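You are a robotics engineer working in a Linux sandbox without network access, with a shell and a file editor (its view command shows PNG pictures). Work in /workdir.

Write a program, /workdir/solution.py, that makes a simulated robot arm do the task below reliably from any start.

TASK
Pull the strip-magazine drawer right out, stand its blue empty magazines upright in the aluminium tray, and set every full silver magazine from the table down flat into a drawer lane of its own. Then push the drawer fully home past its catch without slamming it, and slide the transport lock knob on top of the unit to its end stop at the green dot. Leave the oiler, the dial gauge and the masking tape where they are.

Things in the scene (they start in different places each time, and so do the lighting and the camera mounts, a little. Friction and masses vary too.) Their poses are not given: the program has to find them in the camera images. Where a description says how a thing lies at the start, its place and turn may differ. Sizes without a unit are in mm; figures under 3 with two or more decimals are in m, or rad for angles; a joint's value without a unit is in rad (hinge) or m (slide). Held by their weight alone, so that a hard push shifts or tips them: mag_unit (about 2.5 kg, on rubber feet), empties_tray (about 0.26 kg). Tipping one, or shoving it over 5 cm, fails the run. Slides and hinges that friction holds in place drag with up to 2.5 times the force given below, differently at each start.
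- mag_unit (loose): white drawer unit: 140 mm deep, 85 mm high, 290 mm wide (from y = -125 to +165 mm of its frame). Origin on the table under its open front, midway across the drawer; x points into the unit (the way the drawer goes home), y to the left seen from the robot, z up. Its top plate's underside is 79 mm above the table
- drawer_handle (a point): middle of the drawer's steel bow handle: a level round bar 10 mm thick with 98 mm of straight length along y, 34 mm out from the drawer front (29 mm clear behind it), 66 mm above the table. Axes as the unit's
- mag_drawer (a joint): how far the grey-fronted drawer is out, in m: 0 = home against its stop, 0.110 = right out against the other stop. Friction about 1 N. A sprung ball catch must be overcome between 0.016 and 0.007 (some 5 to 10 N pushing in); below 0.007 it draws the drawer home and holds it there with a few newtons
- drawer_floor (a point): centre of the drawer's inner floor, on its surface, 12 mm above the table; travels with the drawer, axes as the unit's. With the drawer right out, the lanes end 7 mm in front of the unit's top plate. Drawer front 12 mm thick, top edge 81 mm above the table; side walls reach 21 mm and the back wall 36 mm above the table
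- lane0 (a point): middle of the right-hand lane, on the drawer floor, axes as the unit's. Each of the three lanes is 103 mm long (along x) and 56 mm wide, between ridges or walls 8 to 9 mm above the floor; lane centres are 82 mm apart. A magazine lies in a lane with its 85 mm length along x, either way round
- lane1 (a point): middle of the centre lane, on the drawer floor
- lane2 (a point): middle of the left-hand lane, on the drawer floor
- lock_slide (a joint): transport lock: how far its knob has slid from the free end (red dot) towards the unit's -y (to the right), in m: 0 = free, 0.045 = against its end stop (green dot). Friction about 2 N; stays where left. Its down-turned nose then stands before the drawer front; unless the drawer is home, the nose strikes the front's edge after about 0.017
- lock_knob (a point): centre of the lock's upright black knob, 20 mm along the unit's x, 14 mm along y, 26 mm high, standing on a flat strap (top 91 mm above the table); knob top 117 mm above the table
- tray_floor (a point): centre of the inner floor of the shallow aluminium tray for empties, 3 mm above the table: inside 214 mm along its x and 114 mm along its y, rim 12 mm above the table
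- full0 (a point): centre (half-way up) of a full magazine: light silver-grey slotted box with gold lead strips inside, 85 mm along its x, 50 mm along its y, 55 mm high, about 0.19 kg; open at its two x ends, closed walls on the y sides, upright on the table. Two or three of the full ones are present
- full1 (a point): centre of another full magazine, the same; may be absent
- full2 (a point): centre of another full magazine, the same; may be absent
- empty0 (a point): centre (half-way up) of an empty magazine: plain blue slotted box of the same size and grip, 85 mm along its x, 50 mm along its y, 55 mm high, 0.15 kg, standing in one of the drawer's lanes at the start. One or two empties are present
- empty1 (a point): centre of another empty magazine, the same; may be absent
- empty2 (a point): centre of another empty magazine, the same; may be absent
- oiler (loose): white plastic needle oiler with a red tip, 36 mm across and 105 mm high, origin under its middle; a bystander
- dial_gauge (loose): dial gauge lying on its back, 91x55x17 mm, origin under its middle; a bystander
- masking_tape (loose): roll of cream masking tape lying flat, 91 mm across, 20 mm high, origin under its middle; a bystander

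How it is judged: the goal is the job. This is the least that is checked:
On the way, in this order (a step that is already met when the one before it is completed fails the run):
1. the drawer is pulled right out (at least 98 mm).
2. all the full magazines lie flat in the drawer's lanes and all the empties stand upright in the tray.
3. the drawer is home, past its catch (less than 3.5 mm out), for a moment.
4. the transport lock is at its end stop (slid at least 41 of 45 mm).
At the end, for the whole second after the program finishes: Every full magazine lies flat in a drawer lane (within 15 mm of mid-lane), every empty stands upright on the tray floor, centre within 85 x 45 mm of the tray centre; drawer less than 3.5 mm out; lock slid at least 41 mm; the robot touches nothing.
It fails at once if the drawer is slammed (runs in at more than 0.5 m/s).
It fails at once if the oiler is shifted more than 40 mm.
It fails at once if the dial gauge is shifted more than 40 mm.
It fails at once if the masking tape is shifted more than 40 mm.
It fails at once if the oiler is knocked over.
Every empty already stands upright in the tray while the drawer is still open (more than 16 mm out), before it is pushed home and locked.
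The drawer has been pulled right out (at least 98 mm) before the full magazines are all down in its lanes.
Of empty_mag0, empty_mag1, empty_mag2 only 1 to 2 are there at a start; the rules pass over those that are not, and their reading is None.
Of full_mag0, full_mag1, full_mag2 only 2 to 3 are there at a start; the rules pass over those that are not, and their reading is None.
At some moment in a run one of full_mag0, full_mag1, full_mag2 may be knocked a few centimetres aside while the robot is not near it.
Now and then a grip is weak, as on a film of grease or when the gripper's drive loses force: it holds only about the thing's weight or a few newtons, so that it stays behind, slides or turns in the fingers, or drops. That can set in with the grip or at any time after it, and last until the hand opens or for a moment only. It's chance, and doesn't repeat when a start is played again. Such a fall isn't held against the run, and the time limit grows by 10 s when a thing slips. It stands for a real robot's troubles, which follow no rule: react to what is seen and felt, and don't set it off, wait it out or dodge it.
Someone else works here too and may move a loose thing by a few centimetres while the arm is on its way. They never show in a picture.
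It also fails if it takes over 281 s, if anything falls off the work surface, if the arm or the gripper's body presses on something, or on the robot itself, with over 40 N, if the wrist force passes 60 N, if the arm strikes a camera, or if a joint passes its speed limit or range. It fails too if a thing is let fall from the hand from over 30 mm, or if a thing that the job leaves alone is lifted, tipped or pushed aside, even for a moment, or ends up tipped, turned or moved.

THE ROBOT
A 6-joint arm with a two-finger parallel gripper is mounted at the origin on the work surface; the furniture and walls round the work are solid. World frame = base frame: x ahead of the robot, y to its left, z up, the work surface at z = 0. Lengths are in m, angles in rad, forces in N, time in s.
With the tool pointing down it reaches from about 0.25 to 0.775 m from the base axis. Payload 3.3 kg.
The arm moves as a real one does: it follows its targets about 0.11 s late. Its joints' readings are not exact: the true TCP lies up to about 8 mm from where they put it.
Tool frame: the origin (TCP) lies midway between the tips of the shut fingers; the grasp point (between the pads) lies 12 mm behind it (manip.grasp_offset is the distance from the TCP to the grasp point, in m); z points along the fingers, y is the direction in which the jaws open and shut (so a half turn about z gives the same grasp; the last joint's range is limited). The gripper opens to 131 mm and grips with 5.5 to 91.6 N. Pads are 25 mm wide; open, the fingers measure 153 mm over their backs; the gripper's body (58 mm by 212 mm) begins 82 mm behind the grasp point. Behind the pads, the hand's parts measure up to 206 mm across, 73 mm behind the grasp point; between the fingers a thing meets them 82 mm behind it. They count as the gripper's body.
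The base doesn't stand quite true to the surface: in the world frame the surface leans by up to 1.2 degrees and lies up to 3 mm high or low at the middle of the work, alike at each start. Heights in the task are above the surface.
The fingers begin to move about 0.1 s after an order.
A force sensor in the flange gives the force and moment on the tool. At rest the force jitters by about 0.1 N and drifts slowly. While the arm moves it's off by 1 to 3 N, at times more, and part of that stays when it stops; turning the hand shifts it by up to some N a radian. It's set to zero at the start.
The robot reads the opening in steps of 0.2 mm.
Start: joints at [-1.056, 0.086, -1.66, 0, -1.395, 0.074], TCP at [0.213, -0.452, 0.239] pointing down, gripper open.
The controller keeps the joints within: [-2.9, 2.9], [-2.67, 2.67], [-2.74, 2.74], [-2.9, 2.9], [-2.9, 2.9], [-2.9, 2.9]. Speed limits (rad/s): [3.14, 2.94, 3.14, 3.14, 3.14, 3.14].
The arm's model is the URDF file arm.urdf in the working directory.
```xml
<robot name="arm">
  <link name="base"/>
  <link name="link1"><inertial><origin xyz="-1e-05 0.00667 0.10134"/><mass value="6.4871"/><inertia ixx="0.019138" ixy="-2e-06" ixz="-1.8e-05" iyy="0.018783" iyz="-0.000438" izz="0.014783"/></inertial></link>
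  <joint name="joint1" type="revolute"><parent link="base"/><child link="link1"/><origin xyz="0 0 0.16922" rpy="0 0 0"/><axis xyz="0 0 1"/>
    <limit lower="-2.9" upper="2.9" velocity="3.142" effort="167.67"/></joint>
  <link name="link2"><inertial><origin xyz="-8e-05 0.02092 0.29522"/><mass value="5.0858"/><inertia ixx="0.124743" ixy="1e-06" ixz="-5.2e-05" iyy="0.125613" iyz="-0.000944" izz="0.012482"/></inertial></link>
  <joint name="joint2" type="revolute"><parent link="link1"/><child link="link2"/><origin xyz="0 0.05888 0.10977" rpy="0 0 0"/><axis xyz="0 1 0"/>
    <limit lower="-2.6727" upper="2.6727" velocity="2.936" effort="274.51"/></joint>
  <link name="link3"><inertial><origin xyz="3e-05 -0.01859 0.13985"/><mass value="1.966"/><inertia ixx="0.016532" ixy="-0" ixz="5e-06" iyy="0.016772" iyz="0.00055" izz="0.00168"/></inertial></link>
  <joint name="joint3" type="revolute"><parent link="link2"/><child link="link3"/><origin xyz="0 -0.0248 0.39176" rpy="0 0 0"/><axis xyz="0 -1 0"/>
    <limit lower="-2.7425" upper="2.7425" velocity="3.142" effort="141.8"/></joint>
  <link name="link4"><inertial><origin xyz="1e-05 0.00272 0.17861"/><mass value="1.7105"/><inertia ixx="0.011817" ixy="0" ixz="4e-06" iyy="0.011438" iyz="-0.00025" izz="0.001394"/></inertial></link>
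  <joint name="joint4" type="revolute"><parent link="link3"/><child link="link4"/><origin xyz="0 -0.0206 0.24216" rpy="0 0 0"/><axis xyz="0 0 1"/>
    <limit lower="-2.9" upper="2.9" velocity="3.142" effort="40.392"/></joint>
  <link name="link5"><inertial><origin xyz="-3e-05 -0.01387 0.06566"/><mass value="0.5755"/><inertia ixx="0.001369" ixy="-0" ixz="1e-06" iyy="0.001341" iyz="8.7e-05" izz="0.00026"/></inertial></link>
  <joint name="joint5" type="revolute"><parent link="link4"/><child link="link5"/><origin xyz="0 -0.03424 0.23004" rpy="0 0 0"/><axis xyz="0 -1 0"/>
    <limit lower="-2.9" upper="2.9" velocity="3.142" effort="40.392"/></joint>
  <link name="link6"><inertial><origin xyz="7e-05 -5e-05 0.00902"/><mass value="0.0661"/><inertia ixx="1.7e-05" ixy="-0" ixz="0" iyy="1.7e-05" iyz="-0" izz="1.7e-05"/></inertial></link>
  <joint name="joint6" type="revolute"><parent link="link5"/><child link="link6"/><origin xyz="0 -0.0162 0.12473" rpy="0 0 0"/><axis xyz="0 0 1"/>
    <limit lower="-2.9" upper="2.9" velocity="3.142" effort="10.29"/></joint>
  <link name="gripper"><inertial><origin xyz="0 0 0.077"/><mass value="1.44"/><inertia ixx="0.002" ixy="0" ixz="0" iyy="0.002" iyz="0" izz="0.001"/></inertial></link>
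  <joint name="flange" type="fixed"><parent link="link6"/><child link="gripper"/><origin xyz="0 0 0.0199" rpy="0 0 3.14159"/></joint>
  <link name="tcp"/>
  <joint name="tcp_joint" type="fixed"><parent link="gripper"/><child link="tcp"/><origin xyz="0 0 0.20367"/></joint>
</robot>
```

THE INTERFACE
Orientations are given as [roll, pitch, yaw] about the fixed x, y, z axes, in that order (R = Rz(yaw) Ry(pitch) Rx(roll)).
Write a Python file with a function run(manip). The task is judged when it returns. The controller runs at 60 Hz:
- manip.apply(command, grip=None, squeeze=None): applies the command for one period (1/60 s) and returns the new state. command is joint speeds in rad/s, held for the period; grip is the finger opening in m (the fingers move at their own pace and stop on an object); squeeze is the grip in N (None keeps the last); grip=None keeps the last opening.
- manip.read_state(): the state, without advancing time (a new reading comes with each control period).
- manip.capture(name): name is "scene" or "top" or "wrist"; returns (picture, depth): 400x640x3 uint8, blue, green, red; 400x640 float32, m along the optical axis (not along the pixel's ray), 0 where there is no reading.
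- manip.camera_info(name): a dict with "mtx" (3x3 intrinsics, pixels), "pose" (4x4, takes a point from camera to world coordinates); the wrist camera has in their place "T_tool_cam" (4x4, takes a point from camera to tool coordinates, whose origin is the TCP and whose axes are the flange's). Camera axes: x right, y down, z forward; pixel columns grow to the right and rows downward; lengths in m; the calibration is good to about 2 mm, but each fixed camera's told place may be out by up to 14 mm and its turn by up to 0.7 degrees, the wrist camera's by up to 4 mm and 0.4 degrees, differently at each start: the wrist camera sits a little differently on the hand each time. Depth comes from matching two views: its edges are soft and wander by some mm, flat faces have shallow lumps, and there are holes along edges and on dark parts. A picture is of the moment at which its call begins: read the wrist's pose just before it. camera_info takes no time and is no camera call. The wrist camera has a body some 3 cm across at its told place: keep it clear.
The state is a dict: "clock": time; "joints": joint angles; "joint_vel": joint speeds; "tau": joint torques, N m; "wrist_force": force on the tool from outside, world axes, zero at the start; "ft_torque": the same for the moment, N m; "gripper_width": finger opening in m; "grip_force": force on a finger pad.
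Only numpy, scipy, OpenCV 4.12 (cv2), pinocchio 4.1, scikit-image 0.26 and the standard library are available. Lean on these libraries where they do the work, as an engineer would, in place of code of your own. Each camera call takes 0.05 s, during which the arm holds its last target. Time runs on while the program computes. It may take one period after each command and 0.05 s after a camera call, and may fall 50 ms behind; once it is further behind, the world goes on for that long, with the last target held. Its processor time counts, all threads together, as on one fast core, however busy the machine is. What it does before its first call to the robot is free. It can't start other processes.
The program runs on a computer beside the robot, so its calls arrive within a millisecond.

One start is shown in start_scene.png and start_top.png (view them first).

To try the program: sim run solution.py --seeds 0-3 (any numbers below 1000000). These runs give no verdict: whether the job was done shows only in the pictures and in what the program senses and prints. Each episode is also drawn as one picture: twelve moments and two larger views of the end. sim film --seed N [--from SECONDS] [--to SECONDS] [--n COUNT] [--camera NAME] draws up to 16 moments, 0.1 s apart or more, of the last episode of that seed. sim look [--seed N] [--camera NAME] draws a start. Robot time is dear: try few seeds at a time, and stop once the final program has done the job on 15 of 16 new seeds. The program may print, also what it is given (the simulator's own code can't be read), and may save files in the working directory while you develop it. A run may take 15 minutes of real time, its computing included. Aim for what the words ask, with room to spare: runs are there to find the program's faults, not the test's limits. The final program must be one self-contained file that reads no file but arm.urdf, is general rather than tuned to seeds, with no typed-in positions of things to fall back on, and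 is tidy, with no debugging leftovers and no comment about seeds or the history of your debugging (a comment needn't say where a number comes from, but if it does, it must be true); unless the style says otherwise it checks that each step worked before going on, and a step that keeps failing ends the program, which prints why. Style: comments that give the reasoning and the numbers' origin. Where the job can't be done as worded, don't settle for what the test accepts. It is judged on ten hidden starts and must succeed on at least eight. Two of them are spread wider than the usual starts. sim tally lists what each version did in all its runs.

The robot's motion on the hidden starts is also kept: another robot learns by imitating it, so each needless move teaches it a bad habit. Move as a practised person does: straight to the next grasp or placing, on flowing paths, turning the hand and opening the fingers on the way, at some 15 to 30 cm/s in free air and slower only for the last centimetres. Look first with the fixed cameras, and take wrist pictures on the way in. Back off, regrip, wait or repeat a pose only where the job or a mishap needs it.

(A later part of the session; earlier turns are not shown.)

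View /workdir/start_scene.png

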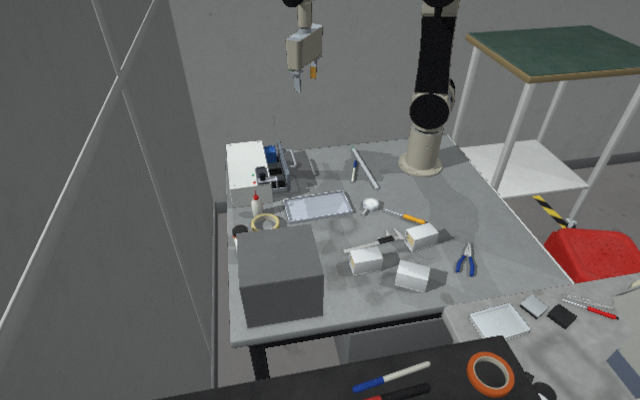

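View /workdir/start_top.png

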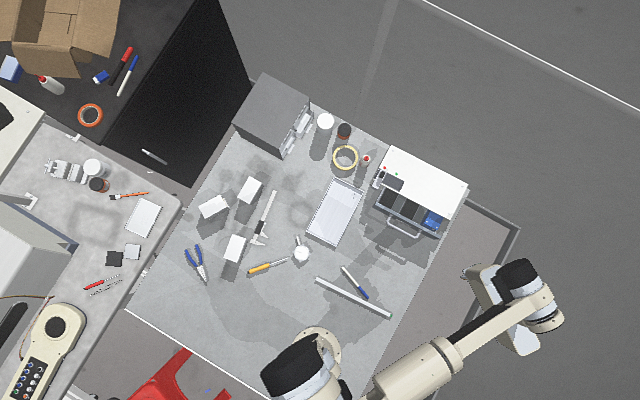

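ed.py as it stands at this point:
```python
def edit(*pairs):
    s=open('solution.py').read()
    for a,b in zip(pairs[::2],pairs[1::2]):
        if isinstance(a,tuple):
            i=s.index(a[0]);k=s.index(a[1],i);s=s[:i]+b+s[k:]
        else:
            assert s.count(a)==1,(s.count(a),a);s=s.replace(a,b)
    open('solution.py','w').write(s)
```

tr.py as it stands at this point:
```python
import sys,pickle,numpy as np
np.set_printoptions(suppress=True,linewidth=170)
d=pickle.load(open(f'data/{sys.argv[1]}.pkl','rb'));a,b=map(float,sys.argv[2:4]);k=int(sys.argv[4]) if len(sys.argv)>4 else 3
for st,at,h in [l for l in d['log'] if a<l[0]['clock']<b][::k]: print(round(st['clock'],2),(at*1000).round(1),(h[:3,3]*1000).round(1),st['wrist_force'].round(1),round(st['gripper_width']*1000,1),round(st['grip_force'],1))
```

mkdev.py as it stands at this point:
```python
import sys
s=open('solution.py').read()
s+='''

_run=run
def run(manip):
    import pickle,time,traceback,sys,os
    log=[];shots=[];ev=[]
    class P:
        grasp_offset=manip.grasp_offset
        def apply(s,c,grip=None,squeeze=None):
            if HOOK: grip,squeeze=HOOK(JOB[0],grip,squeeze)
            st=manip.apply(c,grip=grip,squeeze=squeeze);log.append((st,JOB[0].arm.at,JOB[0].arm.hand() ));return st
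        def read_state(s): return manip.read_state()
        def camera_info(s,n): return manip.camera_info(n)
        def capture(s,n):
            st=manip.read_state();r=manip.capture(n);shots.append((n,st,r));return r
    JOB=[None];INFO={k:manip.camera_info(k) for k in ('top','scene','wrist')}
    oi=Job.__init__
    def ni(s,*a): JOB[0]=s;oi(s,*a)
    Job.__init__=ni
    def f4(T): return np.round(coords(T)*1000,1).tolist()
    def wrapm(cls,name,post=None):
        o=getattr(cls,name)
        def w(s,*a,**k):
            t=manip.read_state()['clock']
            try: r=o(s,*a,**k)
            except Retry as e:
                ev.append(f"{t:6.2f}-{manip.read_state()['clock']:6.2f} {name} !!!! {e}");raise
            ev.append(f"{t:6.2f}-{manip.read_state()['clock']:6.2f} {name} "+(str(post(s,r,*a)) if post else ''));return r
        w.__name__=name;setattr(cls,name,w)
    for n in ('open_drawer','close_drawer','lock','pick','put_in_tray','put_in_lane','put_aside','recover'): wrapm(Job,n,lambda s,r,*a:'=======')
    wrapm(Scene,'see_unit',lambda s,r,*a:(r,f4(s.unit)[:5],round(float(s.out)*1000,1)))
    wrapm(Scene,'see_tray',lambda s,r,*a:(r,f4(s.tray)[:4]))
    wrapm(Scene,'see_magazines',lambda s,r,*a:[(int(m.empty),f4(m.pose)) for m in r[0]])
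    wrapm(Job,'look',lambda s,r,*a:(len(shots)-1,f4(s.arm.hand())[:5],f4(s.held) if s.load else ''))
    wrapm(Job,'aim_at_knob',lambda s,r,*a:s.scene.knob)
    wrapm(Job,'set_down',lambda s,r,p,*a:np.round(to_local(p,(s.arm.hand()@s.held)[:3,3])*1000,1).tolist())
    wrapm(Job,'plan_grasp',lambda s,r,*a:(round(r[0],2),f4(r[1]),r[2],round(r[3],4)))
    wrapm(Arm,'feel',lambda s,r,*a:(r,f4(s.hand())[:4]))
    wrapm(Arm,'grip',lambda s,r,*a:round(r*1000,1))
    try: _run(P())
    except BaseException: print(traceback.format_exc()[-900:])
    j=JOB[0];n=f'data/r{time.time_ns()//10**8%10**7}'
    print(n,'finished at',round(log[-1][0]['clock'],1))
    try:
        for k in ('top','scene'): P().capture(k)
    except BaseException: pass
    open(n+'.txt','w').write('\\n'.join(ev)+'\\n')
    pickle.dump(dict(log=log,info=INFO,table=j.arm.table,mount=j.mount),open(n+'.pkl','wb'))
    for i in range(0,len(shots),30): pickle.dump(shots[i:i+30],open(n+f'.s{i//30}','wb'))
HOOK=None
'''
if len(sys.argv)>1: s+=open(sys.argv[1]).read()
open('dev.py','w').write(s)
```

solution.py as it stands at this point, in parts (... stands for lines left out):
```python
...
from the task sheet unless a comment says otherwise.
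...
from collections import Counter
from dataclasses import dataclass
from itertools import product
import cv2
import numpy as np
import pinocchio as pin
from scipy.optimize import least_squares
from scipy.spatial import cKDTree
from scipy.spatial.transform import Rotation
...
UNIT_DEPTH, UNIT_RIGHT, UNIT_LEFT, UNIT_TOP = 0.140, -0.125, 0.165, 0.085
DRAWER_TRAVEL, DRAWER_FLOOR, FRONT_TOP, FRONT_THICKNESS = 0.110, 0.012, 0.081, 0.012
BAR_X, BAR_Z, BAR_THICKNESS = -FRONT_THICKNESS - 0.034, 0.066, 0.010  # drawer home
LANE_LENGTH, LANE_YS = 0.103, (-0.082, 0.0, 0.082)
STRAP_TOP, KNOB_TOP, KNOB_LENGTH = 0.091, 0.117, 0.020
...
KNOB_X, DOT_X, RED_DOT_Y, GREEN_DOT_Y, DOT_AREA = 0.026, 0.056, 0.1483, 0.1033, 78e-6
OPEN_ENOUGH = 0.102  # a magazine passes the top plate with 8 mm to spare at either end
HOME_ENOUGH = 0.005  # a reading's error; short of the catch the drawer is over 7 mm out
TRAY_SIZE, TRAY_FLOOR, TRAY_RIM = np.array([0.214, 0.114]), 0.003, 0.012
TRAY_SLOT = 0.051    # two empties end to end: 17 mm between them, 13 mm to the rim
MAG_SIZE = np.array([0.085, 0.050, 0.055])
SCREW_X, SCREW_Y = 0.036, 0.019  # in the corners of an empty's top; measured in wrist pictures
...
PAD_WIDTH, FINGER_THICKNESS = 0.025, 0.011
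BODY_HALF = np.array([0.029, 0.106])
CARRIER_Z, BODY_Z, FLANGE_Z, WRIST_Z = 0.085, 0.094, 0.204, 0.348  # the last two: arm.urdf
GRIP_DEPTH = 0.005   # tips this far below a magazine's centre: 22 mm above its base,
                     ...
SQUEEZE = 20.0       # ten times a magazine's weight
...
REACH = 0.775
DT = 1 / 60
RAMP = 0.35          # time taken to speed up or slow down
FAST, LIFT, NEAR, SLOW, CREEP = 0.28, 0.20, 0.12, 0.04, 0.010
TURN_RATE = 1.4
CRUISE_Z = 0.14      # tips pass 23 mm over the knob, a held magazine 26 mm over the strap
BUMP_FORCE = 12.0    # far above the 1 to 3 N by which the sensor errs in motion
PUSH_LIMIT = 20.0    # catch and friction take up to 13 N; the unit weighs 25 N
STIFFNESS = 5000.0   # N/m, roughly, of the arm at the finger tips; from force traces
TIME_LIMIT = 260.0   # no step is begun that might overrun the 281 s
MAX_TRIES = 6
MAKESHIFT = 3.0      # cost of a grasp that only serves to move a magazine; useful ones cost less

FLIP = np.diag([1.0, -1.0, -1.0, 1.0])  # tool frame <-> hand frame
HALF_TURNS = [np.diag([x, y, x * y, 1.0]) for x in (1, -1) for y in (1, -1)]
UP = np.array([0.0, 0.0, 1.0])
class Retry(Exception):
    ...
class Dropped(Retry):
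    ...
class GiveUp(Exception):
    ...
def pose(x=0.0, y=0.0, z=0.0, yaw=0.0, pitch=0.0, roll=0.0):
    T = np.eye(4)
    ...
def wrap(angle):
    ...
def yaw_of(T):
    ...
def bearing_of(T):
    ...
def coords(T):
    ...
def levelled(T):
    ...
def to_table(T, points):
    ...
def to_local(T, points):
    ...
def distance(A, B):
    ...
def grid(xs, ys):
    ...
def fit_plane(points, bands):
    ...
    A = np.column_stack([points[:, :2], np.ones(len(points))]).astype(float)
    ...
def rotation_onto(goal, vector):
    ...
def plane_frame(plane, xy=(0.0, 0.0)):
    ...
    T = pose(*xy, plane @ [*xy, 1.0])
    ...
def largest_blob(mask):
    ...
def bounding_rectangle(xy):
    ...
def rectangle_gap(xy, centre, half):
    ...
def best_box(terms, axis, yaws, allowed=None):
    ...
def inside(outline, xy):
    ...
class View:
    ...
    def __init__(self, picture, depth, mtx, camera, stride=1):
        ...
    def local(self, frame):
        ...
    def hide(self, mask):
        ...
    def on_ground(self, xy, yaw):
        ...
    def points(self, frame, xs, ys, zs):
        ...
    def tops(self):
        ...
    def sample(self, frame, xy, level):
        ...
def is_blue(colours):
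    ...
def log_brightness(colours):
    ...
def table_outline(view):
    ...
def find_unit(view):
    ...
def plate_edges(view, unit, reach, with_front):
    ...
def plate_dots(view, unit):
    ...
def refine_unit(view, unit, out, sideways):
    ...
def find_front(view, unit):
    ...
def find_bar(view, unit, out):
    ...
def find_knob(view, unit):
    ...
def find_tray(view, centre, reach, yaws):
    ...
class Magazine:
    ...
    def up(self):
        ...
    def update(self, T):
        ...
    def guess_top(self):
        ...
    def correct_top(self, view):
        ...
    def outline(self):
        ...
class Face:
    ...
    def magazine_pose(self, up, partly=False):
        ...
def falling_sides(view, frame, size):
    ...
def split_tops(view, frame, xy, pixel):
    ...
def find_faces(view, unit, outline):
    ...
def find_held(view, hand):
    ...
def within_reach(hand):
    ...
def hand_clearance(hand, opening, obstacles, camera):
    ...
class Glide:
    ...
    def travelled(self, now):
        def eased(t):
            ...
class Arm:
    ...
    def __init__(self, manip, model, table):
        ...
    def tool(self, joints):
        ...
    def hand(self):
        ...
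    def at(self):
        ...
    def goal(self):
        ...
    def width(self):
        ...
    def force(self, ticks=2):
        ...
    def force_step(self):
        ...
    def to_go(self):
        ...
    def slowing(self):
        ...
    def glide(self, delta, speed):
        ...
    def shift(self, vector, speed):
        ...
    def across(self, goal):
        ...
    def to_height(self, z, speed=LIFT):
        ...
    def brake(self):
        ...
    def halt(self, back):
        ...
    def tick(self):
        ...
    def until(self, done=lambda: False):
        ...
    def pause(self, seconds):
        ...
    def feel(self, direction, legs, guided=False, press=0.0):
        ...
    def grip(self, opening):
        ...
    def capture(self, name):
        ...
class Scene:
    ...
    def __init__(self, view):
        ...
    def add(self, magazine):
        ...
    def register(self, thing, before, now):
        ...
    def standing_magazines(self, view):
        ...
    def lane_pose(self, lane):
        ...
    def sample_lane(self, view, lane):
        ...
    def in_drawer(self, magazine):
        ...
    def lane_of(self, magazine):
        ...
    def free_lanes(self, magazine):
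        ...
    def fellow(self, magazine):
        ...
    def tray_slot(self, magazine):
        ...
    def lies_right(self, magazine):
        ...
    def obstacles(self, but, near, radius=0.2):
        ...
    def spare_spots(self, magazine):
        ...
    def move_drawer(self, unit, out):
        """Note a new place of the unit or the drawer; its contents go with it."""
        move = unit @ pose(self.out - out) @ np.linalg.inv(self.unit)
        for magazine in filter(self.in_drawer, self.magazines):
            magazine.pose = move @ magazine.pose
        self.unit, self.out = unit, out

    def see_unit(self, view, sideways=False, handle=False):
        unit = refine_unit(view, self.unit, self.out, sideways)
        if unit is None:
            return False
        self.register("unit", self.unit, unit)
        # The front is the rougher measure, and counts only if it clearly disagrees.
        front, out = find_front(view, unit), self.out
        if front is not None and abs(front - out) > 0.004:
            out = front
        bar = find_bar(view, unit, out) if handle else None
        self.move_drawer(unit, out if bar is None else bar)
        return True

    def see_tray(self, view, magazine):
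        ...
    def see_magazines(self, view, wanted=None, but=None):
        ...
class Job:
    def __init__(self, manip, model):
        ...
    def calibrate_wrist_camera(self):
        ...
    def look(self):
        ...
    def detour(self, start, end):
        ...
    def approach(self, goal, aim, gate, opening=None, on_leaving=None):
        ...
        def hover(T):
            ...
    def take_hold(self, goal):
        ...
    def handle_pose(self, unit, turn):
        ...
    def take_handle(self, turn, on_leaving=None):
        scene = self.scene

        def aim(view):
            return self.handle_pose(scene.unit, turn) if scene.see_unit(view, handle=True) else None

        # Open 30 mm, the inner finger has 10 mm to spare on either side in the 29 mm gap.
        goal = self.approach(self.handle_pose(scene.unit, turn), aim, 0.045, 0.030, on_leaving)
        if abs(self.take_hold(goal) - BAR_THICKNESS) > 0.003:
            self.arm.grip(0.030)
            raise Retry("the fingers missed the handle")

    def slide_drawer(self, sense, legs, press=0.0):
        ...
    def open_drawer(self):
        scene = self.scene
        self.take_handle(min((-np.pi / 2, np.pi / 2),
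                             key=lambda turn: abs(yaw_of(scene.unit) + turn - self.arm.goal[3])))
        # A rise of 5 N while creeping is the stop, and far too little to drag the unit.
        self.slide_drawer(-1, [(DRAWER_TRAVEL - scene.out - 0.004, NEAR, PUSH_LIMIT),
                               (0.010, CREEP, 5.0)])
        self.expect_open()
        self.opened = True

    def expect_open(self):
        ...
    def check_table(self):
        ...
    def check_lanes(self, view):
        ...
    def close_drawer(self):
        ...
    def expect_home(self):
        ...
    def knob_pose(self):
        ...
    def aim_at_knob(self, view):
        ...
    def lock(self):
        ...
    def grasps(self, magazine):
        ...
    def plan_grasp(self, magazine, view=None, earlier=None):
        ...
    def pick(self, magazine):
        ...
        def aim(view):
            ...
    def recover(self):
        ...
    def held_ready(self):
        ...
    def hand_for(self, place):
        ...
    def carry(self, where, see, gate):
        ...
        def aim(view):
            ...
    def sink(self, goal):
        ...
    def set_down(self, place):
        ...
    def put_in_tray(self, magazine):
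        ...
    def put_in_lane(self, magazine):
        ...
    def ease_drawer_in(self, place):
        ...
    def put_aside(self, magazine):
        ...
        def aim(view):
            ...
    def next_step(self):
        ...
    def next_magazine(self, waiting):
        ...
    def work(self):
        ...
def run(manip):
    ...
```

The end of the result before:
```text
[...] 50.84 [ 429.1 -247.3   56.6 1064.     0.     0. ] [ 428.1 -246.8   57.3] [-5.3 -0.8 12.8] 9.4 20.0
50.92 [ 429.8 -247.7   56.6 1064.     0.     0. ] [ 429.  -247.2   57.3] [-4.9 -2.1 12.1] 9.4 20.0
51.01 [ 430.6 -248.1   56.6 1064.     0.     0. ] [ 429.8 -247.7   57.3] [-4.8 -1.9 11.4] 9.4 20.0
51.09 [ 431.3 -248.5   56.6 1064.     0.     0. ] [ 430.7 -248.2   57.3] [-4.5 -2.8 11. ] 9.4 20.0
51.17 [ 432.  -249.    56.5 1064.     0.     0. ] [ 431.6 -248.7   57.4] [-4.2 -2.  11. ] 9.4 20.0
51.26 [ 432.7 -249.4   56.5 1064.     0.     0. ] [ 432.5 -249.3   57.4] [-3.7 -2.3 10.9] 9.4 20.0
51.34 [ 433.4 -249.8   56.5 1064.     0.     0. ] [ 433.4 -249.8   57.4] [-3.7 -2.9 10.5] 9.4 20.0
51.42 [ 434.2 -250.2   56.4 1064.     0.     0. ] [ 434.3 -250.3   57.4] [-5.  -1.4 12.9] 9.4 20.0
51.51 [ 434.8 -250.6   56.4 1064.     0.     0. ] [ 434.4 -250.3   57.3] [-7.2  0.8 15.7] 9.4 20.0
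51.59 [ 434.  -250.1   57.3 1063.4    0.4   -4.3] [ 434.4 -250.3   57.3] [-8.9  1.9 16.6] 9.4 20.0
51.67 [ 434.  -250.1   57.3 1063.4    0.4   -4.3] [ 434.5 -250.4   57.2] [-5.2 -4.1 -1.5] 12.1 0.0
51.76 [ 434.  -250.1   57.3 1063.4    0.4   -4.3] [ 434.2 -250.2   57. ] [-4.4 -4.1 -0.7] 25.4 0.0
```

```bash
cd /workdir && python3 - <<'E'
from ed import edit
edit('STIFFNESS = 5000.0   # N/m, roughly, of the arm at the finger tips; from force traces','STIFFNESS = 8000.0   # N/m, roughly, of the arm pressing down; from force traces')
E
md5sum solution.py; for s in 108-111 112-115; do sim run solution.py --seeds $s | cut -c1-230 | sed 's/(forces smoothed.*limit)//'; done
```

```text
2b7695cebe6d145e688dac2945d6d664  solution.py
seed 108: ran (53.71 s, 0.21 s of it while the program computed)
  peaks : {'wrist_N': 30.35, 'joint_speed': 0.68}; upsets: ['full_mag0 was moved 27 mm at 12.3 s']
  printed:
    44.3 s: the drawer is still 16 mm out
    Done: magazines exchanged, drawer home and locked.
seed 109: ran (39.74 s, 0.26 s of it while the program computed)
  peaks : {'wrist_N': 27.01, 'joint_speed': 0.67}
  printed:
    Done: magazines exchanged, drawer home and locked.
seed 110: ran (44.54 s, 0.26 s of it while the program computed)
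  peaks : {'wrist_N': 27.34, 'joint_speed': 0.65}
  printed:
    Done: magazines exchanged, drawer home and locked.
seed 111: ran (60.03 s, 0.24 s of it while the program computed)
  peaks : {'wrist_N': 25.78, 'joint_speed': 0.67}; upsets: ['full_mag0 knocked at 14.9 s']
  printed:
    50.6 s: the drawer is still 12 mm out
    Done: magazines exchanged, drawer home and locked.
seed 108 drawn, picture: /workdir/pics/film_100_108.png
seed 109 drawn, picture: /workdir/pics/film_100_109.png
seed 110 drawn, picture: /workdir/pics/film_100_110.png
seed 111 drawn, picture: /workdir/pics/film_100_111.png
4 run
seed 112: ran (56.56 s, 0.14 s of it while the program computed)
  peaks : {'wrist_N': 24.93, 'joint_speed': 0.61}
  printed:
    Done: magazines exchanged, drawer home and locked.
seed 113: ran (60.43 s, 0.2 s of it while the program computed)
  peaks : {'wrist_N': 25.54, 'joint_speed': 0.57}
  printed:
    50.4 s: the drawer is still 9 mm out
    Done: magazines exchanged, drawer home and locked.
seed 114: ran (38.65 s, 0.23 s of it while the program computed)
  peaks : {'wrist_N': 25.89, 'joint_speed': 0.58}; upsets: ['full_mag1 knocked at 8.9 s']
  printed:
    Done: magazines exchanged, drawer home and locked.
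seed 115: ran (39.58 s, 0.23 s of it while the program computed)
  peaks : {'wrist_N': 26.26, 'joint_speed': 0.6}
  printed:
    Done: magazines exchanged, drawer home and locked.
seed 112 drawn, picture: /workdir/pics/film_104_112.png
seed 113 drawn, picture: /workdir/pics/film_104_113.png
seed 114 drawn, picture: /workdir/pics/film_104_114.png
seed 115 drawn, picture: /workdir/pics/film_104_115.png
4 run
```

```bash
cd /workdir && rm -f data/r*; python3 mkdev.py; sim run dev.py --seeds 108,111,113 | cut -c1-200 | grep -v drawn; for f in data/r*.txt; do grep -B7 -A22 -m1 'close_drawer' $f | grep -E 'see_unit|feel|!!!'| cut -c1-160; t=$(grep -B2 'close_drawer' $f | grep feel | head -1| sed 's/.*- *\([0-9.]*\) feel.*/\1/'); python3 tr.py $(basename $f .txt) $(python3 -c "print($t-1.9,$t+0.3)") 5; done
```

```text
seed 108: ran (53.45 s, 0.13 s of it while the program computed)
  peaks (forces smoothed over 0.04 s; joint_speed as a share of its limit): {'wrist_N': 26.74, 'joint_speed': 0.68}; upsets: ['full_mag0 was moved 27 mm at 12.2 s']
  printed:
    44.0 s: the drawer is still 11 mm out
    Done: magazines exchanged, drawer home and locked.
    data/r2362443 finished at 52.0
seed 111: ran (60.13 s, 0.11 s of it while the program computed)
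  peaks (forces smoothed over 0.04 s; joint_speed as a share of its limit): {'wrist_N': 29.59, 'joint_speed': 0.67}; upsets: ['full_mag0 knocked at 14.8 s']
  printed:
    50.5 s: the drawer is still 12 mm out
    Done: magazines exchanged, drawer home and locked.
    data/r2362509 finished at 58.7
seed 113: ran (58.53 s, 0.14 s of it while the program computed)
  peaks (forces smoothed over 0.04 s; joint_speed as a share of its limit): {'wrist_N': 25.07, 'joint_speed': 0.59}
  printed:
    49.1 s: the drawer is still 11 mm out
    Done: magazines exchanged, drawer home and locked.
    data/r2362462 finished at 57.0
3 run
 40.18- 40.18 see_unit (True, [429.6, -309.2, -0.2, -547.9, 0.0], 80.0)
 40.67- 40.67 see_unit (True, [422.5, -308.3, 0.3, -553.1, 0.0], 74.4)
 41.65- 42.82 feel (True, [380.3, -282.0, 54.8, 1017.1])
 44.10- 44.10 see_unit (True, [429.4, -312.7, 0.9, -546.7, 0.0], 10.7)
 44.10- 44.10 aim_at_knob !!!! the drawer is still 11 mm out
 43.07- 44.10 lock !!!! the drawer is still 11 mm out
 44.30- 44.30 see_unit (False, [429.4, -312.7, 0.9, -546.7, 0.0], 10.7)
 44.87- 44.87 see_unit (True, [429.6, -312.2, 0.9, -550.6, 0.0], 10.7)
 45.32- 45.32 see_unit (True, [429.4, -311.0, 0.7, -558.8, 0.0], 10.3)
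 46.32- 47.25 feel (True, [391.0, -286.7, 54.8, 1012.0])
 48.50- 48.50 see_unit (True, [429.4, -312.4, 0.8, -548.8, 0.0], 0.0)
 48.82- 48.82 see_unit (False, [429.4, -312.4, 0.8, -548.8, 0.0], 0.0)
 49.72- 51.08 feel (True, [505.0, -237.9, 99.5, 1021.5])
40.93 [ 320.  -245.    85.1 1017.7    0.     0. ] [ 322.1 -243.6   96.3] [-2.5 -1.7  0.2] 30.1 0.0
41.02 [ 320.  -245.    75.3 1017.7    0.     0. ] [ 322.  -244.6   89.8] [-1.9 -2.2  1.1] 30.1 0.0
41.1 [ 320.  -245.    65.9 1017.7    0.     0. ] [ 321.8 -245.    80.8] [-1.9 -2.4  0.3] 30.1 0.0
41.18 [ 320.  -245.    59.  1017.7    0.     0. ] [ 321.  -244.7   70.5] [-1.7 -2.2 -0.1] 30.1 0.0
41.27 [ 320.  -245.    55.6 1017.7    0.     0. ] [ 320.2 -244.3   61.7] [-2.3 -2.3 -0.4] 30.1 0.0
41.35 [ 320.  -245.    54.8 1017.7    0.     0. ] [ 319.7 -244.3   56.4] [-2.  -2.5 -0.6] 30.1 0.0
41.43 [ 320.  -245.    54.8 1017.7    0.     0. ] [ 319.8 -244.7   54.8] [-1.8 -2.1 -0.1] 30.1 0.0
41.52 [ 320.  -245.    54.8 1017.7    0.     0. ] [ 320.2 -245.    54.8] [-1.8 -1.9  0.1] 24.9 0.0
41.6 [ 320.  -245.    54.8 1017.7    0.     0. ] [ 320.2 -245.1   54.8] [-1.  -2.7  1.1] 9.4 20.4
41.68 [ 320.1 -245.    54.8 1017.7    0.     0. ] [ 320.3 -245.1   54.8] [-2.4 -1.2  0.3] 9.4 20.0
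41.77 [ 321.1 -245.7   54.8 1017.7    0.     0. ] [ 320.3 -245.1   54.8] [-1.9 -1.2  0.4] 9.4 20.0
41.85 [ 324.8 -247.9   54.8 1017.7    0.     0. ] [ 320.3 -245.1   54.8] [-3.4 -0.6  3.5] 9.4 20.0
41.93 [ 331.3 -252.    54.9 1017.7    0.     0. ] [ 321.5 -245.8   54.3] [-5.5 -0.   4.4] 9.4 20.0
42.02 [ 339.6 -257.1   55.  1017.7    0.     0. ] [ 327.5 -249.5   54.7] [-3.8  0.6  0.5] 9.4 20.0
42.1 [ 348.1 -262.3   55.  1017.7    0.     0. ] [ 336.3 -255.    55. ] [-2.8  0.7  0.3] 9.4 20.0
42.18 [ 356.3 -267.3   54.4 1017.7    0.     0. ] [ 345.8 -260.8   54.9] [-2.3  0.7  2.7] 9.4 20.0
42.27 [ 362.9 -271.3   53.4 1017.7    0.     0. ] [ 354.6 -266.3   54.8] [-2.1 -0.1  9.4] 9.4 20.0
42.35 [ 367.5 -274.1   53.  1017.7    0.     0. ] [ 362.6 -271.2   54.7] [-2.   0.2 14.7] 9.4 20.0
42.43 [ 370.7 -276.1   53.1 1017.7    0.     0. ] [ 368.9 -275.1   54.6] [-1.5  0.6 17.9] 9.4 20.0
42.52 [ 373.6 -277.8   53.2 1017.7    0.     0. ] [ 373.  -277.6   54.7] [-2.1  0.3 16.7] 9.4 20.0
42.6 [ 376.4 -279.5   53.3 1017.7    0.     0. ] [ 375.8 -279.3   54.8] [-2.8  0.  15.2] 9.4 20.0
42.68 [ 378.7 -280.9   53.5 1017.7    0.     0. ] [ 377.4 -280.3   54.8] [-10.2   5.   23.3] 9.4 20.0
42.77 [ 380.4 -281.9   53.7 1017.7    0.     0. ] [ 378.5 -280.9   54.7] [-12.    6.4  23.3] 9.4 20.0
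42.85 [ 379.9 -281.8   54.8 1017.1    0.8   -1.3] [ 380.7 -282.3   54.8] [-7.4  2.4 16.6] 9.4 20.0
42.93 [ 379.9 -281.8   54.8 1017.1    0.8   -1.3] [ 381.7 -282.9   55. ] [ 0.3 -3.2  1. ] 10.4 0.2
43.02 [ 379.9 -281.8   54.8 1017.1    0.8   -1.3] [ 381.6 -282.9   54.9] [-1.4 -2.2  0.7] 23.4 0.0
43.1 [ 379.9 -281.8   54.9 1017.1    0.8   -1.3] [ 381.6 -282.9   54.9] [-1.6 -2.1  0.1] 28.9 0.0
 45.19- 45.19 see_unit (True, [474.4, -291.3, 0.7, -529.4, 0.0], 79.0)
 45.67- 45.67 see_unit (True, [467.5, -290.1, 0.9, -531.0, 0.0], 72.7)
 46.66- 47.83 feel (True, [424.4, -265.4, 55.0, 1040.4])
 49.11- 49.11 see_unit (True, [475.3, -294.7, 0.2, -529.7, 0.0], 11.1)
 49.11- 49.11 aim_at_knob !!!! the drawer is still 11 mm out
 48.08- 49.11 lock !!!! the drawer is still 11 mm out
 49.31- 49.31 see_unit (False, [475.3, -294.7, 0.2, -529.7, 0.0], 11.1)
 49.88- 49.88 see_unit (True, [476.0, -294.9, 0.3, -527.3, 0.0], 11.1)
 50.34- 50.34 see_unit (True, [474.7, -292.9, 0.7, -536.7, 0.0], 9.9)
 51.33- 52.24 feel (True, [435.6, -269.5, 54.8, 1033.6])
 53.49- 53.49 see_unit (True, [475.4, -294.8, 0.2, -529.8, 0.0], 0.0)
 53.83- 53.83 see_unit (False, [475.4, -294.8, 0.2, -529.8, 0.0], 0.0)
 54.73- 56.11 feel (True, [550.0, -218.2, 99.4, 1040.9])
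45.94 [ 365.1 -230.    86.1 1039.8    0.     0. ] [ 367.  -228.2   97.2] [-3.9 -1.9  0.5] 30.1 0.0
46.02 [ 365.1 -230.    76.2 1039.8    0.     0. ] [ 367.1 -229.4   90.8] [-3.6 -2.4  0.9] 30.1 0.0
46.11 [ 365.1 -230.    66.8 1039.8    0.     0. ] [ 366.9 -229.9   81.8] [-3.8 -2.   0.4] 30.1 0.0
46.19 [ 365.1 -230.    59.8 1039.8    0.     0. ] [ 366.  -229.8   71.4] [-4.4 -1.8  0.3] 30.1 0.0
46.27 [ 365.1 -230.    56.2 1039.8    0.     0. ] [ 365.1 -229.6   62.5] [-4.1 -2.2 -1.1] 30.1 0.0
46.36 [ 365.1 -230.    55.4 1039.8    0.     0. ] [ 364.7 -229.6   57.2] [-3.9 -2.2 -0.3] 30.1 0.0
46.44 [ 365.1 -230.    55.4 1039.8    0.     0. ] [ 364.9 -229.8   55.5] [-4.2 -2.4 -0.6] 30.1 0.0
46.52 [ 365.1 -230.    55.4 1039.8    0.     0. ] [ 365.2 -230.1   55.5] [-4.2 -2.1  0.2] 24.9 0.0
46.61 [ 365.1 -230.    55.4 1039.8    0.     0. ] [ 365.3 -230.1   55.5] [-2.  -4.  -7.5] 9.4 20.4
46.69 [ 365.1 -230.    55.4 1039.8    0.     0. ] [ 365.4 -230.2   55.4] [-4.5 -1.9  0.6] 9.4 20.0
46.77 [ 366.2 -230.7   55.4 1039.8    0.     0. ] [ 365.4 -230.2   55.4] [-4.5 -2.   0.5] 9.4 20.0
46.86 [ 369.9 -232.9   55.4 1039.8    0.     0. ] [ 365.4 -230.2   55.4] [-6.1 -0.2  4.3] 9.4 20.0
46.94 [ 376.6 -236.7   55.5 1039.8    0.     0. ] [ 366.8 -231.1   55. ] [-6.9  1.4  4.2] 9.4 20.0
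47.02 [ 385.  -241.6   55.6 1039.8    0.     0. ] [ 373.2 -234.8   55.4] [-6.3 -1.6 -2.1] 9.4 20.0
47.11 [ 393.6 -246.7   55.4 1039.8    0.     0. ] [ 381.5 -239.8   55.5] [-6.1 -1.6  0.2] 9.4 20.0
47.19 [ 401.6 -251.5   54.7 1039.8    0.     0. ] [ 390.5 -245.1   55.4] [-7.1 -2.6  4. ] 9.4 20.0
47.27 [ 407.9 -255.2   53.8 1039.8    0.     0. ] [ 399.5 -250.5   55.2] [-6.2 -2.3  9.4] 9.4 20.0
47.36 [ 412.3 -257.8   53.4 1039.8    0.     0. ] [ 407.5 -255.3   55. ] [-5.1 -1.4 13.9] 9.4 20.0
47.44 [ 415.4 -259.6   53.5 1039.8    0.     0. ] [ 413.5 -258.8   55. ] [-5.  -2.  15.7] 9.4 20.0
47.52 [ 418.3 -261.3   53.5 1039.8    0.     0. ] [ 417.2 -261.1   55. ] [-5.8 -1.5 15. ] 9.4 20.0
47.61 [ 421.  -263.    53.6 1039.8    0.     0. ] [ 419.8 -262.6   55. ] [-6.1 -1.4 14. ] 9.4 20.0
47.69 [ 423.3 -264.3   53.7 1039.8    0.     0. ] [ 421.6 -263.7   55. ] [-12.3   5.4  21.8] 9.4 20.0
47.77 [ 424.8 -265.1   53.9 1039.8    0.     0. ] [ 422.7 -264.4   54.9] [-14.6   5.8  21.9] 9.4 20.0
47.86 [ 424.  -265.1   55.  1040.4    1.2   -0.7] [ 424.8 -265.6   55. ] [-8.8  0.5 14.3] 9.4 20.0
47.94 [ 424.  -265.1   55.  1040.4    1.2   -0.7] [ 425.8 -266.2   55.2] [-3.2 -2.6  0.1] 10.2 0.0
48.02 [ 424.  -265.1   55.  1040.4    1.2   -0.7] [ 425.7 -266.1   55.1] [-3.6 -1.9  0.5] 23.4 0.0
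48.11 [ 424.  -265.1   55.  1040.4    1.2   -0.7] [ 425.7 -266.1   55.1] [-4.  -2.2 -0.2] 28.9 0.0
 46.48- 46.48 see_unit (True, [445.2, -322.1, 0.8, -485.2, 0.0], 78.8)
 46.94- 46.94 see_unit (True, [438.4, -322.3, 0.9, -487.7, 0.0], 73.3)
 48.01- 49.31 feel (True, [394.2, -300.7, 55.1, 1078.9])
 50.58- 50.58 see_unit (True, [446.5, -328.2, 0.9, -481.5, 0.0], 11.9)
 50.58- 50.58 aim_at_knob !!!! the drawer is still 12 mm out
 49.56- 50.58 lock !!!! the drawer is still 12 mm out
 50.77- 50.77 see_unit (False, [446.5, -328.2, 0.9, -481.5, 0.0], 11.9)
 51.34- 51.34 see_unit (True, [446.3, -327.0, 0.9, -486.4, 0.0], 11.9)
 51.83- 51.83 see_unit (True, [444.9, -325.2, 1.0, -498.3, 0.0], 10.4)
 52.81- 53.83 feel (True, [405.6, -303.5, 55.0, 1068.6])
 55.08- 55.08 see_unit (True, [446.1, -328.0, 0.9, -483.1, 0.0], 0.0)
 55.42- 55.42 see_unit (False, [446.1, -328.0, 0.9, -483.1, 0.0], 0.0)
 56.33- 57.77 feel (True, [517.1, -248.5, 99.8, 1087.5])
47.42 [ 333.  -266.4   69.4 1083.1    0.     0. ] [ 334.8 -266.8   84.8] [-3.2  0.7  0.6] 30.1 0.0
47.51 [ 333.  -266.4   61.5 1083.1    0.     0. ] [ 333.9 -266.5   74.2] [-3.6  1.   0.5] 30.1 0.0
47.59 [ 333.  -266.4   56.9 1083.1    0.     0. ] [ 333.  -266.1   64.6] [-3.1  1.2 -0.1] 30.1 0.0
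47.67 [ 333.  -266.4   55.5 1083.1    0.     0. ] [ 332.5 -265.9   58.2] [-3.2  1.  -0.4] 30.1 0.0
47.76 [ 333.  -266.4   55.4 1083.1    0.     0. ] [ 332.6 -266.1   55.6] [-3.3  0.8 -0.5] 30.1 0.0
47.84 [ 333.  -266.4   55.4 1083.1    0.     0. ] [ 333.  -266.4   55.4] [-3.3  0.9  0.6] 29.1 0.0
47.92 [ 333.  -266.4   55.4 1083.1    0.     0. ] [ 333.1 -266.5   55.4] [-3.5  1.   0.4] 15.5 0.0
48.01 [ 333.  -266.4   55.4 1083.1    0.     0. ] [ 333.2 -266.5   55.4] [-3.4  1.2  0.6] 9.4 20.0
48.09 [ 333.5 -266.6   55.4 1083.1    0.     0. ] [ 333.2 -266.5   55.4] [-3.5  1.3  0.6] 9.4 20.0
48.17 [ 336.1 -268.    55.4 1083.1    0.     0. ] [ 333.2 -266.5   55.4] [-3.6  1.2  1.2] 9.4 20.0
48.26 [ 341.7 -271.    55.5 1083.1    0.     0. ] [ 333.5 -266.7   55. ] [-6.8  5.   5.2] 9.4 20.0
48.34 [ 349.9 -275.2   55.6 1083.1    0.     0. ] [ 337.6 -269.2   55.1] [-2.2 11.1  5.4] 9.4 20.0
48.42 [ 358.8 -279.7   55.6 1083.1    0.     0. ] [ 345.1 -274.    55.4] [-2.   9.2  2.1] 9.4 20.0
48.51 [ 367.5 -284.1   55.4 1083.1    0.     0. ] [ 353.7 -278.9   55.3] [-2.  10.3  3.6] 9.4 20.0
48.59 [ 374.9 -287.7   54.6 1083.1    0.     0. ] [ 362.7 -283.7   55.2] [-2.3  8.   6.4] 9.4 20.0
48.67 [ 380.2 -290.4   53.8 1083.1    0.     0. ] [ 371.3 -288.4   55.1] [-2.8  6.7 13.6] 9.4 20.0
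48.76 [ 383.8 -292.2   53.8 1083.1    0.     0. ] [ 378.4 -292.2   55. ] [-3.1  5.3 15.8] 9.4 20.0
48.84 [ 386.8 -293.7   53.9 1083.1    0.     0. ] [ 383.1 -294.7   55. ] [-3.2  5.2 15.9] 9.4 20.0
48.92 [ 389.8 -295.2   53.9 1083.1    0.     0. ] [ 386.1 -296.3   55. ] [-4.7  3.9 15.1] 9.4 20.0
49.01 [ 392.5 -296.5   54.  1083.1    0.     0. ] [ 388.7 -297.7   55.1] [-4.7  4.  14. ] 9.4 20.0
49.09 [ 394.5 -297.6   54.1 1083.1    0.     0. ] [ 391. -299.   55.] [-10.3   7.4  19.9] 9.4 20.0
49.17 [ 395.8 -298.2   54.3 1083.1    0.     0. ] [ 391.6 -299.3   54.9] [-13.8   9.6  22.5] 9.4 20.0
49.26 [ 396.6 -298.5   54.5 1083.1    0.     0. ] [ 393.2 -300.2   55. ] [-8.2  5.5 15.6] 9.4 20.0
49.34 [ 393.8 -300.5   55.1 1078.9    0.9   -1.6] [ 394.4 -300.8   55. ] [-11.1   6.6  18.1] 9.4 20.0
49.42 [ 393.8 -300.5   55.1 1078.9    0.9   -1.6] [ 394.6 -300.9   55.1] [-2.   0.3  0.3] 10.2 0.1
49.51 [ 393.8 -300.5   55.1 1078.9    0.9   -1.6] [ 394.5 -301.    55. ] [-3.3  0.9  1.2] 23.4 0.0
49.59 [ 393.8 -300.5   55.1 1078.9    0.9   -1.6] [ 394.5 -301.    55. ] [-3.4  1.2  0.4] 28.9 0.0
```

```bash
cd /workdir && cat > e16.py <<'E'
from ed import edit
edit('''    def see_unit(self, view, sideways=False, handle=False):
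        unit = refine_unit(view, self.unit, self.out, sideways)
        if unit is None:
            return False
''','''    def see_unit(self, view, sideways=False, handle=False, doubt=0.0):
        """Update the unit, unless it seems to have moved by less than `doubt`, and the drawer."""
        unit = refine_unit(view, self.unit, self.out, sideways)
        if unit is None:
            return False
        ends = [[0, 0, 0], [UNIT_DEPTH, 0, 0]]
        if np.abs(to_local(self.unit, to_table(unit, ends)) - ends).max() < doubt:
            unit = self.unit
''',
'''        scene = self.scene

        def aim(view):
            return self.handle_pose(scene.unit, turn) if scene.see_unit(view, handle=True) else None
''','''        scene = self.scene
        # Seen aslant from the handle, full magazines under the top plate pass for up to 8 mm
        # more plate. By then the unit is better known from above.
        doubt = 0.012 if self.opened else 0.0

        def aim(view):
            seen = scene.see_unit(view, handle=True, doubt=doubt)
            return self.handle_pose(scene.unit, turn) if seen else None
''')
E
python3 e16.py; rm -f data/r*; python3 mkdev.py; sim run dev.py --seeds 108,111,113,107 | cut -c1-200 | grep -v drawn; for f in data/r*.txt; do grep -B11 -A3 -m1 'close_drawer' $f | grep -E 'see_unit|feel|!!!'| cut -c1-160; t=$(grep -B2 'close_drawer' $f | grep feel | head -1| sed 's/.*- *\([0-9.]*\) feel.*/\1/'); python3 tr.py $(basename $f .txt) $(python3 -c "print($t-2.3,$t+0.1)") 8; done
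```

```text
seed 108: ran (49.13 s, 0.17 s of it while the program computed)
  peaks (forces smoothed over 0.04 s; joint_speed as a share of its limit): {'wrist_N': 29.16, 'joint_speed': 0.68}; upsets: ['full_mag0 was moved 27 mm at 12.2 s']
  printed:
    Done: magazines exchanged, drawer home and locked.
    data/r2364485 finished at 47.7
seed 111: ran (56.21 s, 0.21 s of it while the program computed)
  peaks (forces smoothed over 0.04 s; joint_speed as a share of its limit): {'wrist_N': 27.1, 'joint_speed': 0.67}; upsets: ['full_mag0 knocked at 12.8 s']
  printed:
    Done: magazines exchanged, drawer home and locked.
    data/r2364530 finished at 54.7
seed 113: ran (57.43 s, 0.1 s of it while the program computed)
  peaks (forces smoothed over 0.04 s; joint_speed as a share of its limit): {'wrist_N': 26.52, 'joint_speed': 0.59}
  printed:
    37.6 s: the magazine slipped out of the fingers
    Done: magazines exchanged, drawer home and locked.
    data/r2364803 finished at 56.0
seed 107: ran (38.58 s, 0.27 s of it while the program computed)
  peaks (forces smoothed over 0.04 s; joint_speed as a share of its limit): {'wrist_N': 26.85, 'joint_speed': 0.58}
  printed:
    Done: magazines exchanged, drawer home and locked.
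    data/r2363976 finished at 37.1
4 run
 28.31- 28.31 see_unit (True, [487.4, -269.6, -2.5, -477.5, 0.0], 110.0)
 29.07- 29.07 see_unit (True, [487.4, -269.6, -2.5, -477.5, 0.0], 110.0)
 29.57- 29.57 see_unit (True, [487.4, -269.6, -2.5, -477.5, 0.0], 111.3)
 30.57- 32.19 feel (True, [445.6, -248.8, 51.6, 1093.6])
 33.48- 33.48 see_unit (True, [486.0, -272.2, -2.6, -480.1, 0.0], 1.3)
29.89 [ 347.7 -197.3   77.  1093.3    0.     0. ] [ 348.1 -198.5   90.2] [-1.1  4.1  1.1] 30.1 0.0
30.02 [ 347.7 -197.3   61.8 1093.3    0.     0. ] [ 348.8 -198.1   76.4] [-0.1  4.4  0.7] 30.1 0.0
30.16 [ 347.7 -197.3   53.3 1093.3    0.     0. ] [ 347.8 -197.1   60.8] [-0.4  4.9 -0.8] 30.1 0.0
30.29 [ 347.7 -197.3   52.  1093.3    0.     0. ] [ 347.4 -196.6   52.7] [-1.   4.  -0.5] 30.1 0.0
30.43 [ 347.7 -197.3   52.  1093.3    0.     0. ] [ 348.  -196.8   52. ] [-0.3  4.3  0.1] 27.4 0.0
30.56 [ 347.7 -197.3   52.  1093.3    0.     0. ] [ 348.5 -196.9   51.9] [-1.1  5.8 -1. ] 9.4 20.0
30.69 [ 348.8 -197.9   52.  1093.3    0.     0. ] [ 348.5 -196.9   51.9] [-0.6  6.1  0.3] 9.4 20.0
30.82 [ 356.4 -201.8   52.  1093.3    0.     0. ] [ 348.7 -197.    51.4] [-5.   6.1  1.4] 9.4 20.0
30.96 [ 369.8 -208.9   52.  1093.3    0.     0. ] [ 357.4 -201.5   51.7] [-5.3  3.5  2.9] 9.4 20.0
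31.09 [ 383.9 -216.4   52.  1093.3    0.     0. ] [ 372.2 -209.5   52. ] [-3.2  4.9  1.1] 9.4 20.0
31.23 [ 398.1 -223.9   52.1 1093.3    0.     0. ] [ 386.7 -217.3   52. ] [-3.7  4.9  2.5] 9.4 20.0
31.36 [ 412.2 -231.3   52.1 1093.3    0.     0. ] [ 400.7 -224.8   51.9] [-4.2  4.4  1.8] 9.4 20.0
31.49 [ 424.1 -237.6   50.8 1093.3    0.     0. ] [ 414.8 -232.3   51.9] [-3.5  3.1  6.2] 9.4 20.0
31.62 [ 431.1 -241.4   50.1 1093.3    0.     0. ] [ 427.3 -239.    51.6] [-3.   2.5 14.8] 9.4 20.0
31.76 [ 435.8 -243.9   50.3 1093.3    0.     0. ] [ 432.7 -242.    51.4] [-11.3  12.5  25. ] 9.4 20.0
31.89 [ 440.2 -246.3   50.7 1093.3    0.     0. ] [ 437.2 -244.3   51.6] [-7.9  7.  14.5] 9.4 20.0
32.02 [ 443.  -247.8   50.7 1093.3    0.     0. ] [ 442.5 -247.1   51.7] [-2.3  4.2  9.4] 9.4 20.0
32.16 [ 444.3 -248.6   50.6 1093.3    0.     0. ] [ 445.6 -248.8   51.7] [-3.7  7.  12.9] 9.4 20.0
 39.34- 39.34 see_unit (True, [430.0, -311.4, 0.5, -541.0, 0.0], 83.0)
 40.14- 40.14 see_unit (True, [430.0, -311.4, 0.5, -541.0, 0.0], 80.9)
 40.61- 40.61 see_unit (True, [430.0, -311.4, 0.5, -541.0, 0.0], 81.8)
 41.61- 42.94 feel (True, [390.1, -288.5, 55.2, 1028.9])
 44.21- 44.21 see_unit (True, [429.1, -312.2, 0.9, -550.2, 0.0], 0.3)
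40.64 [ 321.2 -246.1  104.  1029.8    0.     0. ] [ 324.  -247.5  121.4] [-1.5 -2.3 -1. ] 30.1 0.0
40.77 [ 320.6 -245.7   95.  1029.8    0.     0. ] [ 322.2 -245.8  104.9] [-1.9 -1.9 -0.2] 30.1 0.0
40.91 [ 320.4 -245.6   82.  1029.8    0.     0. ] [ 322.  -245.3   94.6] [-2.3 -2.   1.1] 30.1 0.0
41.04 [ 320.4 -245.6   66.5 1029.8    0.     0. ] [ 322.4 -245.4   81.5] [-1.6 -1.9  0.5] 30.1 0.0
41.17 [ 320.4 -245.6   56.9 1029.8    0.     0. ] [ 321.  -245.1   65.5] [-1.6 -2.  -0. ] 30.1 0.0
41.31 [ 320.4 -245.6   55.  1029.8    0.     0. ] [ 320.1 -245.    56.2] [-2.  -2.3 -0.2] 30.1 0.0
41.44 [ 320.4 -245.6   55.  1029.8    0.     0. ] [ 320.5 -245.6   55. ] [-1.8 -2.   0.1] 29.1 0.0
41.58 [ 320.4 -245.6   55.  1029.8    0.     0. ] [ 320.7 -245.8   55. ] [-2.  -1.6 -0.1] 9.4 20.0
41.71 [ 321.1 -246.1   55.  1029.8    0.     0. ] [ 320.7 -245.8   55. ] [-2.1 -1.7  0.1] 9.4 20.0
41.84 [ 327.5 -249.9   55.  1029.8    0.     0. ] [ 320.7 -245.8   54.7] [-4.8  0.4  3.3] 9.4 20.0
41.98 [ 340.1 -257.5   55.2 1029.8    0.     0. ] [ 327.8 -250.1   55. ] [-4.9 -1.4 -0.4] 9.4 20.0
42.11 [ 353.8 -265.8   55.2 1029.8    0.     0. ] [ 342.4 -259.1   55.1] [-3.9 -2.4  1.4] 9.4 20.0
42.24 [ 366.4 -273.4   54.3 1029.8    0.     0. ] [ 356.7 -267.9   55.1] [-4.  -1.7  5.7] 9.4 20.0
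42.38 [ 374.5 -278.3   53.3 1029.8    0.     0. ] [ 369.8 -275.9   55. ] [-3.5 -1.7 15.8] 9.4 20.0
42.51 [ 379.3 -281.2   53.5 1029.8    0.     0. ] [ 377.6 -280.8   54.9] [-11.2   5.1  26.7] 9.4 20.0
42.64 [ 383.8 -283.8   54.1 1029.8    0.     0. ] [ 380.8 -282.7   55. ] [-9.8  2.7 17.9] 9.4 20.0
42.77 [ 387.  -285.8   54.2 1029.8    0.     0. ] [ 386.  -285.9   55.2] [-6.4 -1.8 11.9] 9.4 20.0
42.91 [ 388.5 -286.8   54.1 1029.8    0.     0. ] [ 389.7 -288.2   55.2] [-1.2 -3.   9.3] 9.4 20.0
 45.94- 45.94 see_unit (True, [445.0, -325.1, 1.4, -481.8, 0.0], 82.8)
 46.76- 46.76 see_unit (True, [445.0, -325.1, 1.4, -481.8, 0.0], 79.8)
 47.21- 47.21 see_unit (True, [445.0, -325.1, 1.4, -481.8, 0.0], 80.2)
 48.21- 49.88 feel (True, [404.2, -306.2, 55.6, 1084.6])
 51.14- 51.14 see_unit (True, [446.3, -328.2, 0.9, -481.9, 0.0], 0.0)
47.59 [ 333.2 -266.7   72.9 1089.     0.     0. ] [ 335.1 -266.8   88.2] [-3.   1.1  1.2] 30.1 0.0
47.73 [ 333.2 -266.7   60.4 1089.     0.     0. ] [ 334.5 -266.2   72.1] [-2.9  1.3 -0.4] 30.1 0.0
47.86 [ 333.2 -266.7   56.  1089.     0.     0. ] [ 333.2 -265.8   59.4] [-3.2  1.2 -0.4] 30.1 0.0
47.99 [ 333.2 -266.7   55.9 1089.     0.     0. ] [ 333.2 -266.3   55.9] [-3.1  1.   0.7] 30.1 0.0
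48.12 [ 333.2 -266.7   55.9 1089.     0.     0. ] [ 333.4 -266.7   55.9] [-3.2  1.   0.6] 15.5 0.0
48.26 [ 333.3 -266.7   55.9 1089.     0.     0. ] [ 333.4 -266.7   55.9] [-3.4  2.2  0.6] 9.4 20.0
48.39 [ 337.1 -268.7   55.9 1089.     0.     0. ] [ 333.4 -266.7   55.9] [-3.3  2.4  3.2] 9.4 20.0
48.52 [ 348.3 -274.5   56.1 1089.     0.     0. ] [ 336.5 -268.6   55.5] [-2.  12.8  4.7] 9.4 20.0
48.66 [ 362.6 -281.6   56.2 1089.     0.     0. ] [ 348.7 -276.3   55.9] [-2.  10.3  2.7] 9.4 20.0
48.79 [ 376.5 -288.5   55.7 1089.     0.     0. ] [ 362.9 -283.9   55.8] [-3.1  7.1  4.7] 9.4 20.0
48.92 [ 386.4 -293.6   54.4 1089.     0.     0. ] [ 376.9 -291.5   55.7] [-3.4  5.3 13.6] 9.4 20.0
49.06 [ 392.  -296.4   54.4 1089.     0.     0. ] [ 387.5 -297.2   55.6] [-3.3  4.4 15.9] 9.4 20.0
49.19 [ 396.7 -298.8   54.7 1089.     0.     0. ] [ 391.2 -299.2   55.5] [-15.3  10.4  25.5] 9.4 20.0
49.33 [ 400.5 -300.7   55.1 1089.     0.     0. ] [ 395.  -301.2   55.6] [-9.5  6.6 17. ] 9.4 20.0
49.46 [ 402.4 -301.7   55.2 1089.     0.     0. ] [ 399.5 -303.6   55.7] [-6.   3.7 11.6] 9.4 20.0
49.59 [ 403.6 -302.3   55.1 1089.     0.     0. ] [ 401.9 -305.    55.7] [-3.   2.2  8. ] 9.4 20.0
49.73 [ 404.8 -302.9   54.9 1089.     0.     0. ] [ 403.4 -305.7   55.7] [-3.2  1.9  9. ] 9.4 20.0
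49.86 [ 406.  -303.6   54.9 1089.     0.     0. ] [ 404.2 -306.2   55.7] [-8.1  4.9 15.3] 9.4 20.0
 47.50- 47.50 see_unit (True, [474.5, -293.8, -0.1, -526.4, 0.0], 83.3)
 48.32- 48.32 see_unit (True, [474.5, -293.8, -0.1, -526.4, 0.0], 80.3)
 48.77- 48.77 see_unit (True, [474.5, -293.8, -0.1, -526.4, 0.0], 81.7)
 49.77- 51.18 feel (True, [434.6, -271.5, 54.0, 1044.5])
 52.45- 52.45 see_unit (True, [475.4, -295.0, 0.2, -529.3, 0.0], 0.0)
48.88 [ 364.7 -230.1   97.4 1044.4    0.     0. ] [ 366.5 -230.5  110.2] [-4.3 -2.2 -0. ] 30.1 0.0
49.02 [ 364.  -229.7   87.  1044.4    0.     0. ] [ 365.4 -229.7   97.6] [-4.5 -2.   0.5] 30.1 0.0
49.15 [ 364.  -229.7   71.4 1044.4    0.     0. ] [ 365.7 -229.8   86.6] [-4.2 -2.4  0.4] 30.1 0.0
49.28 [ 364.  -229.7   58.8 1044.4    0.     0. ] [ 365.2 -229.2   70.6] [-3.4 -2.3 -0.1] 30.1 0.0
49.42 [ 364.  -229.7   54.5 1044.4    0.     0. ] [ 364.1 -228.7   57.9] [-3.6 -2.7 -0.6] 30.1 0.0
49.55 [ 364.  -229.7   54.4 1044.4    0.     0. ] [ 364.1 -229.2   54.4] [-3.9 -2.5  0.3] 30.1 0.0
49.68 [ 364.  -229.7   54.4 1044.4    0.     0. ] [ 364.3 -229.6   54.4] [-3.8 -2.5  0.2] 15.5 0.0
49.82 [ 364.1 -229.7   54.4 1044.4    0.     0. ] [ 364.3 -229.7   54.4] [-3.5 -0.9  0.2] 9.4 20.0
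49.95 [ 367.9 -231.9   54.4 1044.4    0.     0. ] [ 364.3 -229.7   54.4] [-2.8  0.3  2.6] 9.4 20.0
50.08 [ 378.8 -238.1   54.5 1044.4    0.     0. ] [ 367.6 -231.7   54.1] [-7.2  1.3  5.2] 9.4 20.0
50.22 [ 392.6 -246.2   54.5 1044.4    0.     0. ] [ 380.7 -239.4   54.5] [-6.2 -1.3 -0.6] 9.4 20.0
50.35 [ 406.1 -254.1   54.1 1044.4    0.     0. ] [ 395.  -247.9   54.3] [-6.1 -2.2  2.4] 9.4 20.0
50.48 [ 416.1 -260.    52.7 1044.4    0.     0. ] [ 408.7 -256.1   54.1] [-5.2 -2.  10.3] 9.4 20.0
50.62 [ 421.7 -263.3   52.5 1044.4    0.     0. ] [ 419.5 -262.5   54. ] [-5.3 -2.7 15.1] 9.4 20.0
50.75 [ 426.3 -266.    52.9 1044.4    0.     0. ] [ 422.5 -264.4   53.8] [-13.8   5.6  23.6] 9.4 20.0
50.88 [ 430.1 -268.2   53.1 1044.4    0.     0. ] [ 427.6 -267.4   54. ] [-8.  -0.5 13.3] 9.4 20.0
51.02 [ 432.2 -269.5   53.1 1044.4    0.     0. ] [ 432.4 -270.2   54.1] [-5.5 -2.2  9. ] 9.4 20.0
51.15 [ 433.3 -270.2   53.  1044.4    0.     0. ] [ 434.6 -271.5   54. ] [-6.9  0.1 13. ] 9.4 20.0
```

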